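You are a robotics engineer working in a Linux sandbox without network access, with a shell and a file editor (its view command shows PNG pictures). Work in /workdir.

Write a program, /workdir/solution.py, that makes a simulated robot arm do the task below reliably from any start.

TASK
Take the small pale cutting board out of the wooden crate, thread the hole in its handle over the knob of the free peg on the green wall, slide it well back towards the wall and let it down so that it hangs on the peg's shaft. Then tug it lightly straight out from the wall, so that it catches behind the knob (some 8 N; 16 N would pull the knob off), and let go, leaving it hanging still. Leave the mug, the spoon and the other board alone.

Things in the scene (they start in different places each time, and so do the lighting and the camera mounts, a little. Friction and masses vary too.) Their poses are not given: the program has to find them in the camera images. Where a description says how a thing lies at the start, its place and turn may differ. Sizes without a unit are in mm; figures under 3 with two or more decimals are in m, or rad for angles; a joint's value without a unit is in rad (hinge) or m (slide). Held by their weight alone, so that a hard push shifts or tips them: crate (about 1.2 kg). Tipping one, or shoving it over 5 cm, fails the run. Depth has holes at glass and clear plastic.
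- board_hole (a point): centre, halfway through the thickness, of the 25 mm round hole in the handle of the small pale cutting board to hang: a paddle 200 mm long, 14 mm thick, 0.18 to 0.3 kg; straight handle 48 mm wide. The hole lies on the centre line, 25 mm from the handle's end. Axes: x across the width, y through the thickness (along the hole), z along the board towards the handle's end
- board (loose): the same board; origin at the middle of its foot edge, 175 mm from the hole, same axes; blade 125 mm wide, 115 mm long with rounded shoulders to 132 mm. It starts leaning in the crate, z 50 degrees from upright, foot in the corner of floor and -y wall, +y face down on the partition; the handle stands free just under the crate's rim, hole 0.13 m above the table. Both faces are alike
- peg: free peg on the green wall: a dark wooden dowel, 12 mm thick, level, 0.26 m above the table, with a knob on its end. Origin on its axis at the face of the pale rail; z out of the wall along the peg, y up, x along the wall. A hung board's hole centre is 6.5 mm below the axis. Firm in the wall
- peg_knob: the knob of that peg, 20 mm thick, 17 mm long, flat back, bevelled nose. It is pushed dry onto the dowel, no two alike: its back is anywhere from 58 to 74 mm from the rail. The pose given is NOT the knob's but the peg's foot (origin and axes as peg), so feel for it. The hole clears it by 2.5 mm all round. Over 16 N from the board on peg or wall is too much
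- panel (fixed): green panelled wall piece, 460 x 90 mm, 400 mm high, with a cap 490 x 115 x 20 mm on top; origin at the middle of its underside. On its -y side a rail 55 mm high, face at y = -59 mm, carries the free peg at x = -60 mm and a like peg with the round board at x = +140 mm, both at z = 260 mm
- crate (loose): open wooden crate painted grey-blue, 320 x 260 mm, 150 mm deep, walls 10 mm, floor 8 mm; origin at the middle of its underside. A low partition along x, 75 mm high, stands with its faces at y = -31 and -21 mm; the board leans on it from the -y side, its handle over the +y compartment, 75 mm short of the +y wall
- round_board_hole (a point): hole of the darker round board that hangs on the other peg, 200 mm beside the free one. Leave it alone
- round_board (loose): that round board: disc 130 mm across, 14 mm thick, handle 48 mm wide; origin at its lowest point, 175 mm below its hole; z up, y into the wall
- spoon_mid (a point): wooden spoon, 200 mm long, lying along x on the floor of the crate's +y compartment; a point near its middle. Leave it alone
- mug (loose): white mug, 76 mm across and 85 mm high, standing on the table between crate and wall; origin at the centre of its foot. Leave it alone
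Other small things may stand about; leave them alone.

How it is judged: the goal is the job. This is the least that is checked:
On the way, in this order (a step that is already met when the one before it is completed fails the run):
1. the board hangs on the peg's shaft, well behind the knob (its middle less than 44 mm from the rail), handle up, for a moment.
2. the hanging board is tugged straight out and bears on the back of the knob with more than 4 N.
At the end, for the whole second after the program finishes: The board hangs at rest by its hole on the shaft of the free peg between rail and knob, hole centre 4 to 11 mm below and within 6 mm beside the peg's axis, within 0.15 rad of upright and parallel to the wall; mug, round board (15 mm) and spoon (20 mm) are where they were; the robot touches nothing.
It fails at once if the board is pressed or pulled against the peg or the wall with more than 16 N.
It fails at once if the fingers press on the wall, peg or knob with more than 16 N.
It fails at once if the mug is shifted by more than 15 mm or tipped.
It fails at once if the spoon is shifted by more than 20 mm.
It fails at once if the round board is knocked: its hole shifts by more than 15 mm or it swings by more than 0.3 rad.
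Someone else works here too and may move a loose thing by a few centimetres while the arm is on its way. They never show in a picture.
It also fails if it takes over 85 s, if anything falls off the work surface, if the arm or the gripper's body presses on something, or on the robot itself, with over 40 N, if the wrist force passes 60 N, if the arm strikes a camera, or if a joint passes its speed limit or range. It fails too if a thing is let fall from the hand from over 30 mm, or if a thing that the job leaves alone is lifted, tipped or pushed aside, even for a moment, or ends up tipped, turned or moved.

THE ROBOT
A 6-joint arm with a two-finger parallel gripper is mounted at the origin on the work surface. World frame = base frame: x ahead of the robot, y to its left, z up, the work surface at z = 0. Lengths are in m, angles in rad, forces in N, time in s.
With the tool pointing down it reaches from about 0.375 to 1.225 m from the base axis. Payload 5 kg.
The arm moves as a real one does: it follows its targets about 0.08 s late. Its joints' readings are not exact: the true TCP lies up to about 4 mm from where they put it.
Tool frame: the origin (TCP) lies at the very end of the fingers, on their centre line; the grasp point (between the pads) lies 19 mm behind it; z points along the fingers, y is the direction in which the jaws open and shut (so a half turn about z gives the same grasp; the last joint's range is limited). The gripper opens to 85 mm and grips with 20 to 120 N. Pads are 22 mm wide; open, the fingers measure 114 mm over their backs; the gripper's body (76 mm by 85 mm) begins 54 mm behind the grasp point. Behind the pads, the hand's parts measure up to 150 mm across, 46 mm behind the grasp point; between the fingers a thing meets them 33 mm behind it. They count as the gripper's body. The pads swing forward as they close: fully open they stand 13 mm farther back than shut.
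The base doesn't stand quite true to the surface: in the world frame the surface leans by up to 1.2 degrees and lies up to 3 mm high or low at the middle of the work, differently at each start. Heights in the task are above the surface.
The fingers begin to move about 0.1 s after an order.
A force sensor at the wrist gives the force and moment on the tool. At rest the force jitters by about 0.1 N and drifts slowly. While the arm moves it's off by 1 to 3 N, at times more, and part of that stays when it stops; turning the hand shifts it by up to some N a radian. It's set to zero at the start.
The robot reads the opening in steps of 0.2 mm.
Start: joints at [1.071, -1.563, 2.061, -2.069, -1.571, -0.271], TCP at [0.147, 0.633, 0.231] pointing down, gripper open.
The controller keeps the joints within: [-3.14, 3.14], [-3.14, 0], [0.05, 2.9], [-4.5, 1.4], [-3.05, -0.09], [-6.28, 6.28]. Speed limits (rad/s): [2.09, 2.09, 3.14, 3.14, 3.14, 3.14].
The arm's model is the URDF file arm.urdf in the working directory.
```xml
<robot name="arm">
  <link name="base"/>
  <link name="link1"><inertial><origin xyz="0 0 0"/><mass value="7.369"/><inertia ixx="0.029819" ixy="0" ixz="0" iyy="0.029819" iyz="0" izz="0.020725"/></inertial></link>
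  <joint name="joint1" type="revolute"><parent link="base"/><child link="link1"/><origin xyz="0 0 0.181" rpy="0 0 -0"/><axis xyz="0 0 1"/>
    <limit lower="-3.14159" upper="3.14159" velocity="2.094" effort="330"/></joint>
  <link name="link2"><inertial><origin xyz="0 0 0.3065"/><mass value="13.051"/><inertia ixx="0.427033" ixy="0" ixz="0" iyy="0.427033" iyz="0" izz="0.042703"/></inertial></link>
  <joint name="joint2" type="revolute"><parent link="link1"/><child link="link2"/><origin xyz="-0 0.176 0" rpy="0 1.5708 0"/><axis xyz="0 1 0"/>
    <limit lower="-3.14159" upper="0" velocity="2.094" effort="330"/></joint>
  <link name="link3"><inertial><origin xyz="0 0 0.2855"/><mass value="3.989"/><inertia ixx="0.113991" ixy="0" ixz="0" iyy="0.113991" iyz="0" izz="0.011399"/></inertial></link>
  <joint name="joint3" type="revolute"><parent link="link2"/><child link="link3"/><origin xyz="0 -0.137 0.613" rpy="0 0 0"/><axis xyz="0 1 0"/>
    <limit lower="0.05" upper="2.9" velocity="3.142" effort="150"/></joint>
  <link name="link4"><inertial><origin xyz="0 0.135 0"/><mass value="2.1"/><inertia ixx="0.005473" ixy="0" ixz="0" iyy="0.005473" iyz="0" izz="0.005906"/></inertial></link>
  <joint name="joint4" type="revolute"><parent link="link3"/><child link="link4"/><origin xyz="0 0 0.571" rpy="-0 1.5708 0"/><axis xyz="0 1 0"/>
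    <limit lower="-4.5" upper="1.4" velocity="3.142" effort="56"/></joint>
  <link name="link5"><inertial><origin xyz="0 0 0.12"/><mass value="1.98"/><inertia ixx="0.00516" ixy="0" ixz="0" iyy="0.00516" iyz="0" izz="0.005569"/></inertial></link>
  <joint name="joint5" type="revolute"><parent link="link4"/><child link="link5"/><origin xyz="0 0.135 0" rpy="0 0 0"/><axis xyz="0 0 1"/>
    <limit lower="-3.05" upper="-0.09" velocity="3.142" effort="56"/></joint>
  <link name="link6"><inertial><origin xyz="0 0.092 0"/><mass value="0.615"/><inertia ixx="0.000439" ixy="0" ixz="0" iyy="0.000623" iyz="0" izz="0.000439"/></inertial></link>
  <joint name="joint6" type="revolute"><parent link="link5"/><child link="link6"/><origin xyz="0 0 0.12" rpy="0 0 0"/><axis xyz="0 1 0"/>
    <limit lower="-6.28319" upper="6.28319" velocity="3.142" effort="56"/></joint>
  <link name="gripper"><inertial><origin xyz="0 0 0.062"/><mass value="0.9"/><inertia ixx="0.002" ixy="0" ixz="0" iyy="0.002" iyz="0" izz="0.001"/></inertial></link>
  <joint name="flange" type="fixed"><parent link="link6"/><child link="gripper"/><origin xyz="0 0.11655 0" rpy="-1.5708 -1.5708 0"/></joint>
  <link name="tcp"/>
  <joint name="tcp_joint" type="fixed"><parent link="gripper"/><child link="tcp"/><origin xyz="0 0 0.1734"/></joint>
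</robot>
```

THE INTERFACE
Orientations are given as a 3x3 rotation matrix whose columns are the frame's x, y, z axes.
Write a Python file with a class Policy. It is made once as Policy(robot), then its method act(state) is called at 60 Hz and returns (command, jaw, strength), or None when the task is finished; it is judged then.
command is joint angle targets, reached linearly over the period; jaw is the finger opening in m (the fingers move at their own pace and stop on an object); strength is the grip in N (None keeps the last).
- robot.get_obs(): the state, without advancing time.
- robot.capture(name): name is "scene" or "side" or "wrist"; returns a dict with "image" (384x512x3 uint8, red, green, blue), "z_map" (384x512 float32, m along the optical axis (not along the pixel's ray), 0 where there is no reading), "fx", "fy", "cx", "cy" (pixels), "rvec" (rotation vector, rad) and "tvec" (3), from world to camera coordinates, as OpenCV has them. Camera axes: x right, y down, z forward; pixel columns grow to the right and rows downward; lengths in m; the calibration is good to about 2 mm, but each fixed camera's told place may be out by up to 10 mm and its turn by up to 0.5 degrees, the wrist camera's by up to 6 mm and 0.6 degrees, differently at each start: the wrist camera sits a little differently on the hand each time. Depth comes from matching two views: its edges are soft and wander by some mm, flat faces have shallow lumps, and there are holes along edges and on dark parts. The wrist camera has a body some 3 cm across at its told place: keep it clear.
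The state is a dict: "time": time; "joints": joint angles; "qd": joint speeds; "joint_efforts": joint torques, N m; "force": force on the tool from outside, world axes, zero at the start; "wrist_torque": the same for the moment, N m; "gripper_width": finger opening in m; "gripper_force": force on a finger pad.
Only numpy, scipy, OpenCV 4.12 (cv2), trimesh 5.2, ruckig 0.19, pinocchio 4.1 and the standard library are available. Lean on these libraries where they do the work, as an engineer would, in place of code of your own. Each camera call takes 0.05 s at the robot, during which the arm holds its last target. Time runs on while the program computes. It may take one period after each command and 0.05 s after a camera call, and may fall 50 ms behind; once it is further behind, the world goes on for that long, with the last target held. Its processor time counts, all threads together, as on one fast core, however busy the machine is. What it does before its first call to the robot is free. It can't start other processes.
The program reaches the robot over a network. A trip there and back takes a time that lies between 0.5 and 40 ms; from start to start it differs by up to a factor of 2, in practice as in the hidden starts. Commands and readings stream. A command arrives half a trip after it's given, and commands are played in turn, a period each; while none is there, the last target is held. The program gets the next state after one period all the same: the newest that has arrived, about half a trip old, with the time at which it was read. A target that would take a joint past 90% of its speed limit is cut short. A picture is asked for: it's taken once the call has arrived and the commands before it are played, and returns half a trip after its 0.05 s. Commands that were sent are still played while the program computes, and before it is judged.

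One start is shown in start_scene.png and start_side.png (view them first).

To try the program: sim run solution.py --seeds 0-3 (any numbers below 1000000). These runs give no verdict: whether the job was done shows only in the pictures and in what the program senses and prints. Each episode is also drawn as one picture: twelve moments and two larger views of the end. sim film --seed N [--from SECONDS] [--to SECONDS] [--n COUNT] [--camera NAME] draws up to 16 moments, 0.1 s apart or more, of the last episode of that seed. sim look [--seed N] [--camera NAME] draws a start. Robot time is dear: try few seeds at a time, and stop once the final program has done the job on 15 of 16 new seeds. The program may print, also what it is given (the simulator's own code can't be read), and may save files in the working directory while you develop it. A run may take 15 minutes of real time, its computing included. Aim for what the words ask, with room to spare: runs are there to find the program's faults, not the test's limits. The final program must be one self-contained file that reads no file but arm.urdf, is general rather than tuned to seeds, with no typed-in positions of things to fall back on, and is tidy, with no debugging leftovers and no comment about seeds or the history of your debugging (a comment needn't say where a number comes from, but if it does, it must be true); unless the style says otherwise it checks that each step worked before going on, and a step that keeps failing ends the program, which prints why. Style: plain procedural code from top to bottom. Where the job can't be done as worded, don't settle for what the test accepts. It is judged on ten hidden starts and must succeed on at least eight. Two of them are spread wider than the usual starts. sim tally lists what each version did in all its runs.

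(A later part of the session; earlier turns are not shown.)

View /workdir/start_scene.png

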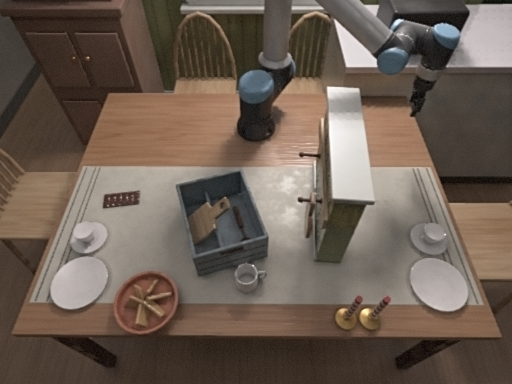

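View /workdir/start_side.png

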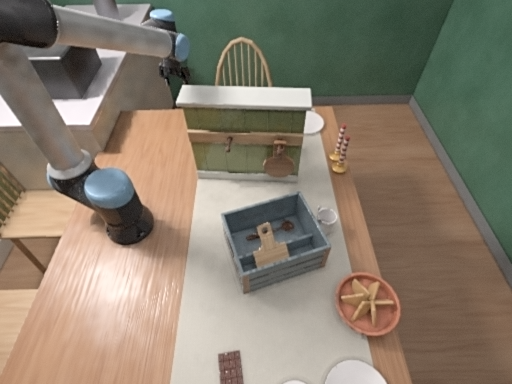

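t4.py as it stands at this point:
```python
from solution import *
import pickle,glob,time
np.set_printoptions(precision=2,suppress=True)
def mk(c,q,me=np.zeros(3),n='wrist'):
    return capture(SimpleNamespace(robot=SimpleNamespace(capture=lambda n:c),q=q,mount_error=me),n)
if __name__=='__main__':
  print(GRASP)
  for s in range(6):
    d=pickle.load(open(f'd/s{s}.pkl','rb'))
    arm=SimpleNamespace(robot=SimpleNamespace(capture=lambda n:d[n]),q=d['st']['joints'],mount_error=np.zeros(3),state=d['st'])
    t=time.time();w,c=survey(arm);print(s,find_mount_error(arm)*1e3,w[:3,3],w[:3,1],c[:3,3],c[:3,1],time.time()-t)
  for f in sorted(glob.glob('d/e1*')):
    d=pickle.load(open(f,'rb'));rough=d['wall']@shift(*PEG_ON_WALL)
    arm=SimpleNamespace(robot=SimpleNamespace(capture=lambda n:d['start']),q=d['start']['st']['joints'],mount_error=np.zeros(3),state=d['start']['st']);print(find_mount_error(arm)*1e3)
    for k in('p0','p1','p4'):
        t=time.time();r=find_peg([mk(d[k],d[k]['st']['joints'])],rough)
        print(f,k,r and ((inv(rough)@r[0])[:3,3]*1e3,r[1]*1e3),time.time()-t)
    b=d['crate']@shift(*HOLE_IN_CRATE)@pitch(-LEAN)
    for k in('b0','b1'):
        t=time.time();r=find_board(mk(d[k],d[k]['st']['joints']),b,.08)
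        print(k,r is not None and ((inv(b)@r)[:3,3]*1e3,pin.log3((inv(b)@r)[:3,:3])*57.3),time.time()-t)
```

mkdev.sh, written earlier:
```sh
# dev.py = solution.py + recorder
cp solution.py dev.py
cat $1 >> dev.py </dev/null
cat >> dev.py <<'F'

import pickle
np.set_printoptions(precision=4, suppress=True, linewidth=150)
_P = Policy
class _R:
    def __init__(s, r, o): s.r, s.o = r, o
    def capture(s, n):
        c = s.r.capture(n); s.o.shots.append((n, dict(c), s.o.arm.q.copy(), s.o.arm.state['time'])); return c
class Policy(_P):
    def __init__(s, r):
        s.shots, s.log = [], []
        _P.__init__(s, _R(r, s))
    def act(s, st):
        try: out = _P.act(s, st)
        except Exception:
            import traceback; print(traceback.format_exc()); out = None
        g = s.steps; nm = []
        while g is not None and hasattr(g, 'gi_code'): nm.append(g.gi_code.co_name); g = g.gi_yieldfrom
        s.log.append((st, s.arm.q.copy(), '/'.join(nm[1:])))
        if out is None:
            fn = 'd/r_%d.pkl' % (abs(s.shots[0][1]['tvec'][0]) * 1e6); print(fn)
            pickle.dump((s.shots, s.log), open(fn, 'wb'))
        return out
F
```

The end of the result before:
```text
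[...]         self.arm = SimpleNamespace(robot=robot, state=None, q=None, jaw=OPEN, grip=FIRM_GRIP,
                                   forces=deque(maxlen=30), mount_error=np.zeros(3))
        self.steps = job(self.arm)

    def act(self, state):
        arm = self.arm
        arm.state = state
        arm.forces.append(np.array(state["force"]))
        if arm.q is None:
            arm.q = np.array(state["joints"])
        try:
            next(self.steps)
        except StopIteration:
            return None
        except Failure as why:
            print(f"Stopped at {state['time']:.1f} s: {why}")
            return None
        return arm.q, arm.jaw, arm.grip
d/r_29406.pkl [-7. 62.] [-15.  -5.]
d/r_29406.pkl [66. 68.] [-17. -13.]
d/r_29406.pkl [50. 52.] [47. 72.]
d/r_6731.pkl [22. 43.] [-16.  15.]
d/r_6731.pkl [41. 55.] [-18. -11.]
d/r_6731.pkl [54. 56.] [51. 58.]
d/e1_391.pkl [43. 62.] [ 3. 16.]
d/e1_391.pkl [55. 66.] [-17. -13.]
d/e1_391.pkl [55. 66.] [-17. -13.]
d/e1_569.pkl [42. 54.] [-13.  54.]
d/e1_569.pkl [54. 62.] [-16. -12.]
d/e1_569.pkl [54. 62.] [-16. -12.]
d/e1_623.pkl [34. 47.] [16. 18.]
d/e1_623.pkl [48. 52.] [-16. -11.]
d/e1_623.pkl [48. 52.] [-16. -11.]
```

```bash
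cd /workdir; sim run solution.py --seeds 100-107 | grep -v drawn
```

```text
seed 100: ran (53.41 s)
  peaks (forces smoothed over 0.04 s; joint_speed as a share of its limit): {'wrist_N': 8.21, 'joint_speed': 0.53}
  printed:
    Hung 27.9 mm from the rail, hole 6.2 mm below the peg's axis.
    Tugged with 7.8 N.
    The board hangs still after 52.1 s.
seed 101: ran (53.23 s, 0.07 s of it while the program computed)
  peaks (forces smoothed over 0.04 s; joint_speed as a share of its limit): {'wrist_N': 7.86, 'joint_speed': 0.53}
  printed:
    Hung 27.9 mm from the rail, hole 6.2 mm below the peg's axis.
    Tugged with 7.8 N.
    The board hangs still after 51.9 s.
seed 102: ran (52.38 s)
  peaks (forces smoothed over 0.04 s; joint_speed as a share of its limit): {'wrist_N': 7.78, 'joint_speed': 0.53}
  printed:
    Hung 27.9 mm from the rail, hole 5.7 mm below the peg's axis.
    Tugged with 7.9 N.
    The board hangs still after 51.0 s.
seed 103: ran (55.08 s, 0.1 s of it while the program computed)
  peaks (forces smoothed over 0.04 s; joint_speed as a share of its limit): {'wrist_N': 7.9, 'joint_speed': 0.53}
  printed:
    Hung 27.8 mm from the rail, hole 6.4 mm below the peg's axis.
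    Tugged with 7.9 N.
    The board hangs still after 53.7 s.
seed 104: ran (52.59 s, 0.15 s of it while the program computed)
  peaks (forces smoothed over 0.04 s; joint_speed as a share of its limit): {'wrist_N': 8.43, 'joint_speed': 0.53}
  printed:
    Hung 27.9 mm from the rail, hole 6.2 mm below the peg's axis.
    Tugged with 7.8 N.
    The board hangs still after 51.2 s.
seed 105: ran (54.08 s, 0.12 s of it while the program computed)
  peaks (forces smoothed over 0.04 s; joint_speed as a share of its limit): {'wrist_N': 9.19, 'joint_speed': 0.53}
  printed:
    Hung 27.9 mm from the rail, hole 5.7 mm below the peg's axis.
    Tugged with 7.8 N.
    The board hangs still after 52.7 s.
seed 106: ran (52.93 s, 0.07 s of it while the program computed)
  peaks (forces smoothed over 0.04 s; joint_speed as a share of its limit): {'wrist_N': 8.19, 'joint_speed': 0.53}
  printed:
    Hung 28.0 mm from the rail, hole 6.3 mm below the peg's axis.
    Tugged with 7.7 N.
    The board hangs still after 51.6 s.
seed 107: ran (53.86 s, 0.08 s of it while the program computed)
  peaks (forces smoothed over 0.04 s; joint_speed as a share of its limit): {'wrist_N': 8.14, 'joint_speed': 0.53}
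  printed:
    Hung 27.8 mm from the rail, hole 5.8 mm below the peg's axis.
    Tugged with 7.9 N.
    The board hangs still after 52.5 s.
8 run
```

```bash
cd /workdir; sim run solution.py --seeds 108-115 | grep -v drawn; python3 -c "
import cv2,numpy as np,glob
fs=[sorted(glob.glob(f'pics/film_*_{s}.png'))[-1] for s in range(100,116) if glob.glob(f'pics/film_*_{s}.png')]
print(fs)
t=[]
for f in fs:
    m=cv2.imread(f);a=m[:225,:300];b=m[450:675,900:];w=cv2.resize(m[675:,:600],(300,225),interpolation=cv2.INTER_AREA)
    t.append(np.hstack([a,b,w]))
while len(t)%8:t.append(t[0]*0)
for k in range(len(t)//8): cv2.imwrite(f'm{k}.png',np.vstack([np.hstack(t[8*k+i:8*k+i+2]) for i in range(0,8,2)]))"
```

View /workdir/m0.png

View /workdir/m1.png

```text
seed 108: ran (54.98 s, 0.09 s of it while the program computed)
  peaks (forces smoothed over 0.04 s; joint_speed as a share of its limit): {'wrist_N': 7.82, 'joint_speed': 0.53}
  printed:
    Hung 27.9 mm from the rail, hole 5.7 mm below the peg's axis.
    Tugged with 7.9 N.
    The board hangs still after 53.6 s.
seed 109: ran (54.61 s)
  peaks (forces smoothed over 0.04 s; joint_speed as a share of its limit): {'wrist_N': 8.22, 'joint_speed': 0.53}
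  printed:
    Hung 27.8 mm from the rail, hole 5.8 mm below the peg's axis.
    Tugged with 7.8 N.
    The board hangs still after 53.3 s.
seed 110: ran (55.59 s, 0.07 s of it while the program computed)
  peaks (forces smoothed over 0.04 s; joint_speed as a share of its limit): {'wrist_N': 9.19, 'joint_speed': 0.53}
  printed:
    Hung 27.9 mm from the rail, hole 5.6 mm below the peg's axis.
    Tugged with 7.9 N.
    The board hangs still after 54.2 s.
seed 111: ran (54.94 s, 0.07 s of it while the program computed)
  peaks (forces smoothed over 0.04 s; joint_speed as a share of its limit): {'wrist_N': 9.9, 'joint_speed': 0.52}
  printed:
    Hung 27.9 mm from the rail, hole 5.7 mm below the peg's axis.
    Tugged with 7.8 N.
    The board hangs still after 53.6 s.
seed 112: ran (55.05 s, 0.09 s of it while the program computed)
  peaks (forces smoothed over 0.04 s; joint_speed as a share of its limit): {'wrist_N': 7.9, 'joint_speed': 0.63}
  printed:
    Hung 28.0 mm from the rail, hole 5.8 mm below the peg's axis.
    Tugged with 7.7 N.
    The board hangs still after 53.7 s.
seed 113: ran (54.45 s)
  peaks (forces smoothed over 0.04 s; joint_speed as a share of its limit): {'wrist_N': 9.61, 'joint_speed': 0.53}
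  printed:
    Hung 27.9 mm from the rail, hole 6.1 mm below the peg's axis.
    Tugged with 7.8 N.
    The board hangs still after 53.1 s.
seed 114: ran (53.45 s)
  peaks (forces smoothed over 0.04 s; joint_speed as a share of its limit): {'wrist_N': 7.74, 'joint_speed': 0.53}
  printed:
    Hung 27.8 mm from the rail, hole 5.9 mm below the peg's axis.
    Tugged with 7.8 N.
    The board hangs still after 52.1 s.
seed 115: ran (53.18 s, 0.09 s of it while the program computed)
  peaks (forces smoothed over 0.04 s; joint_speed as a share of its limit): {'wrist_N': 9.33, 'joint_speed': 0.52}
  printed:
    Hung 27.8 mm from the rail, hole 5.4 mm below the peg's axis.
    Tugged with 7.9 N.
    The board hangs still after 51.8 s.
8 run
['pics/film_28_100.png', 'pics/film_28_101.png', 'pics/film_28_102.png', 'pics/film_28_103.png', 'pics/film_28_104.png', 'pics/film_28_105.png', 'pics/film_28_106.png', 'pics/film_28_107.png', 'pics/film_36_108.png', 'pics/film_36_109.png', 'pics/film_36_110.png', 'pics/film_36_111.png', 'pics/film_36_112.png', 'pics/film_36_113.png', 'pics/film_36_114.png', 'pics/film_36_115.png']
```

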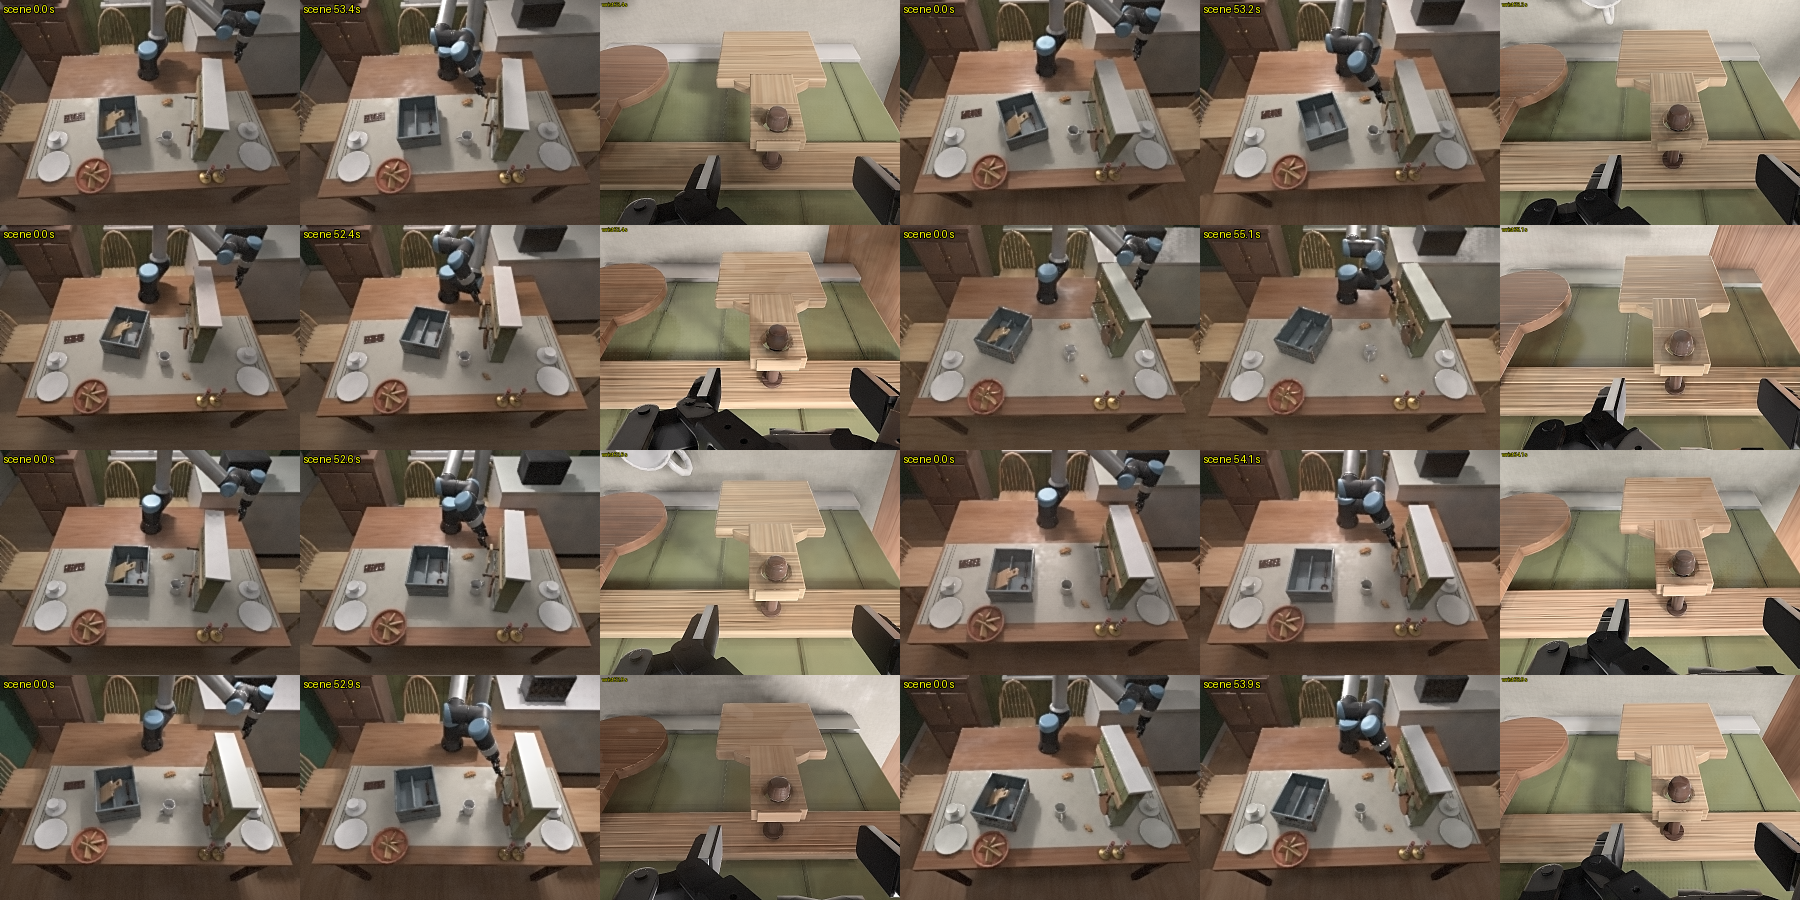

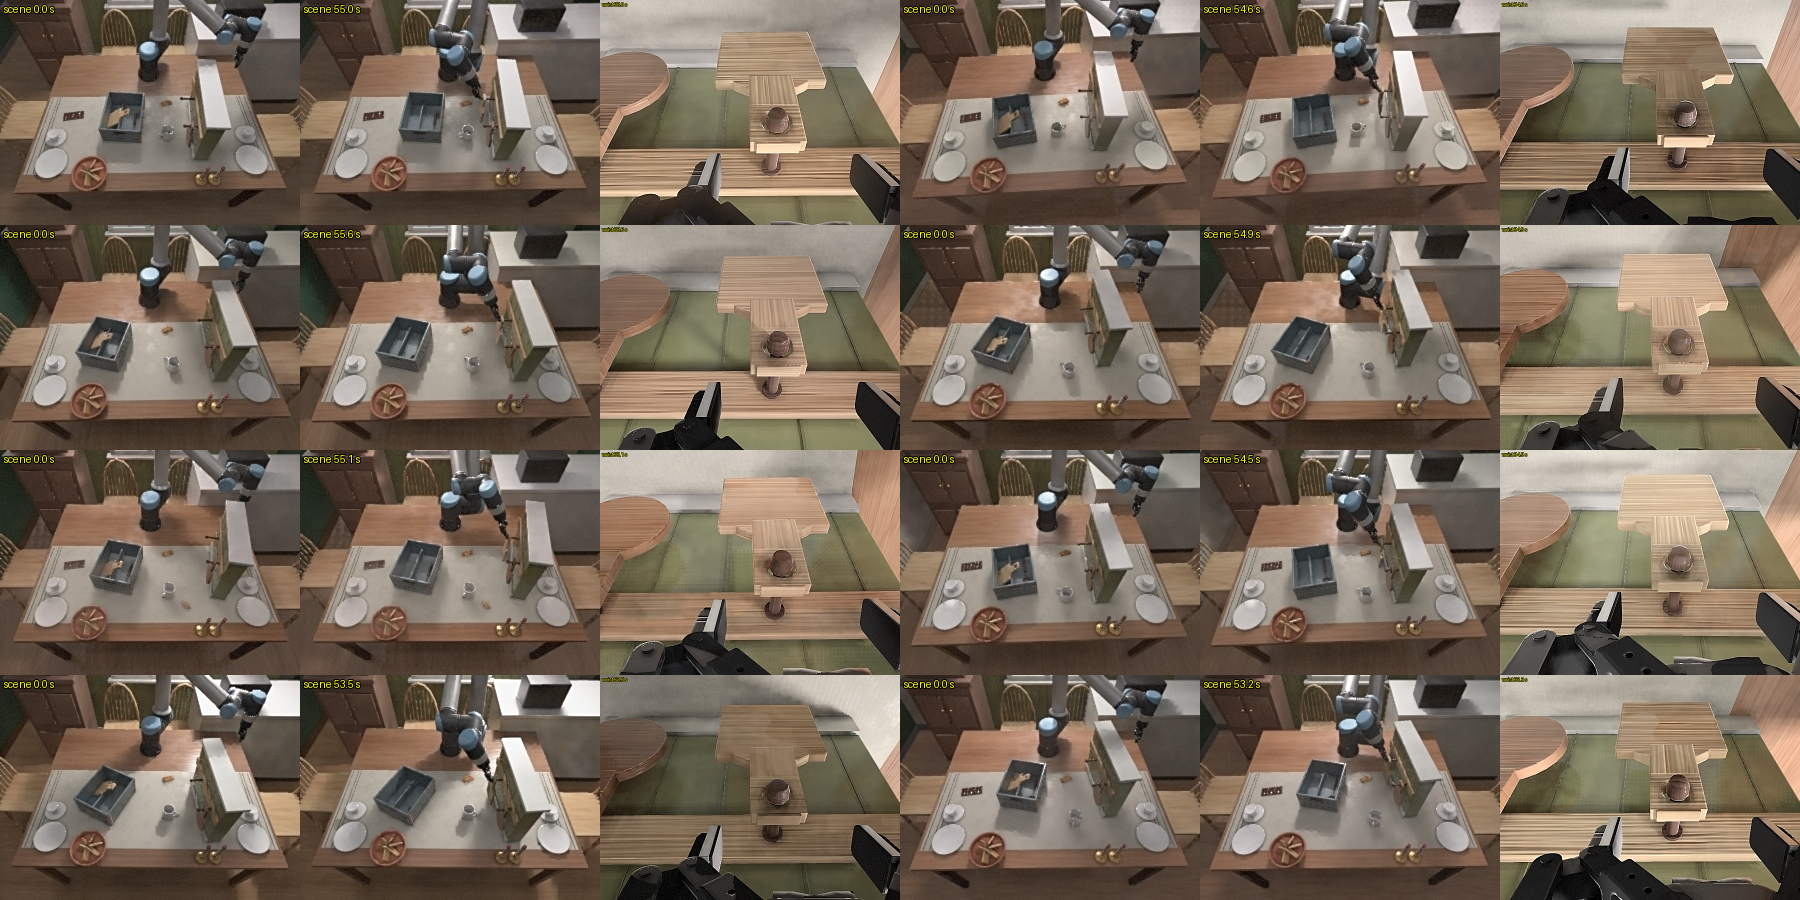

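```bash
cd /workdir; cat > t9.py <<'E'
from t4 import *
import glob
rng=np.random.default_rng(0);ok=n=0
for f in sorted(glob.glob('d/r_*')):
    s,l=pickle.load(open(f,'rb'));true=fk(s[9][2])@inv(GRASP)
    for k,reach in((6,.09),(7,.05),(8,.05)):
        v=mk(s[k][1],s[k][2]);ref=find_board(v,true,reach)
        for i in range(8):
            a=i*np.pi/4;r=pose(pin.exp3(rng.uniform(-.15,.15)*Z)@true[:3,:3],true[:3,3]+.04*np.array([np.cos(a),np.sin(a),0]))
            b=find_board(v,r,reach);n+=1;ok+=b is not None and norm(b[:3,3]-ref[:3,3])<.001
print(ok,n)
E
python3 t9.py; sim tally; rm -rf d dev*.py dump.py ex1.py base.py t?.py plot.py mkdev.sh m*.png __pycache__; ls
```

```text
48 48
version 1, dump.py: 6 runs, on seeds 0-5; peak wrist force 0 N, highest fall 0 mm, largest shift of a thing to be left alone 0 mm
version 2, ex1.py: 3 runs, on seeds 0-2; peak wrist force 2 N, highest fall 0 mm, largest shift of a thing to be left alone 0 mm
version 3, dev.py: 3 runs, on seeds 0-2; peak wrist force 7 N, highest fall 0 mm, largest shift of a thing to be left alone 0 mm
version 4, dev2.py: 3 runs, on seeds 3-5; peak wrist force 7 N, highest fall 0 mm, largest shift of a thing to be left alone 0 mm
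version 5, dev2.py: 3 runs, on seeds 12,14,35; peak wrist force 8 N, highest fall 0 mm, largest shift of a thing to be left alone 0 mm
version 6, deva.py: 1 runs, on seeds 32; peak wrist force 8 N, highest fall 0 mm, largest shift of a thing to be left alone 0 mm
version 7, devb.py: 1 runs, on seeds 38; peak wrist force 9 N, highest fall 0 mm, largest shift of a thing to be left alone 0 mm
version 8, solution.py as it stands: 16 runs, on seeds 100-115; peak wrist force 10 N, highest fall 0 mm, largest shift of a thing to be left alone 0 mm
arm.urdf
pics
solution.py
start_scene.png
start_side.png
```

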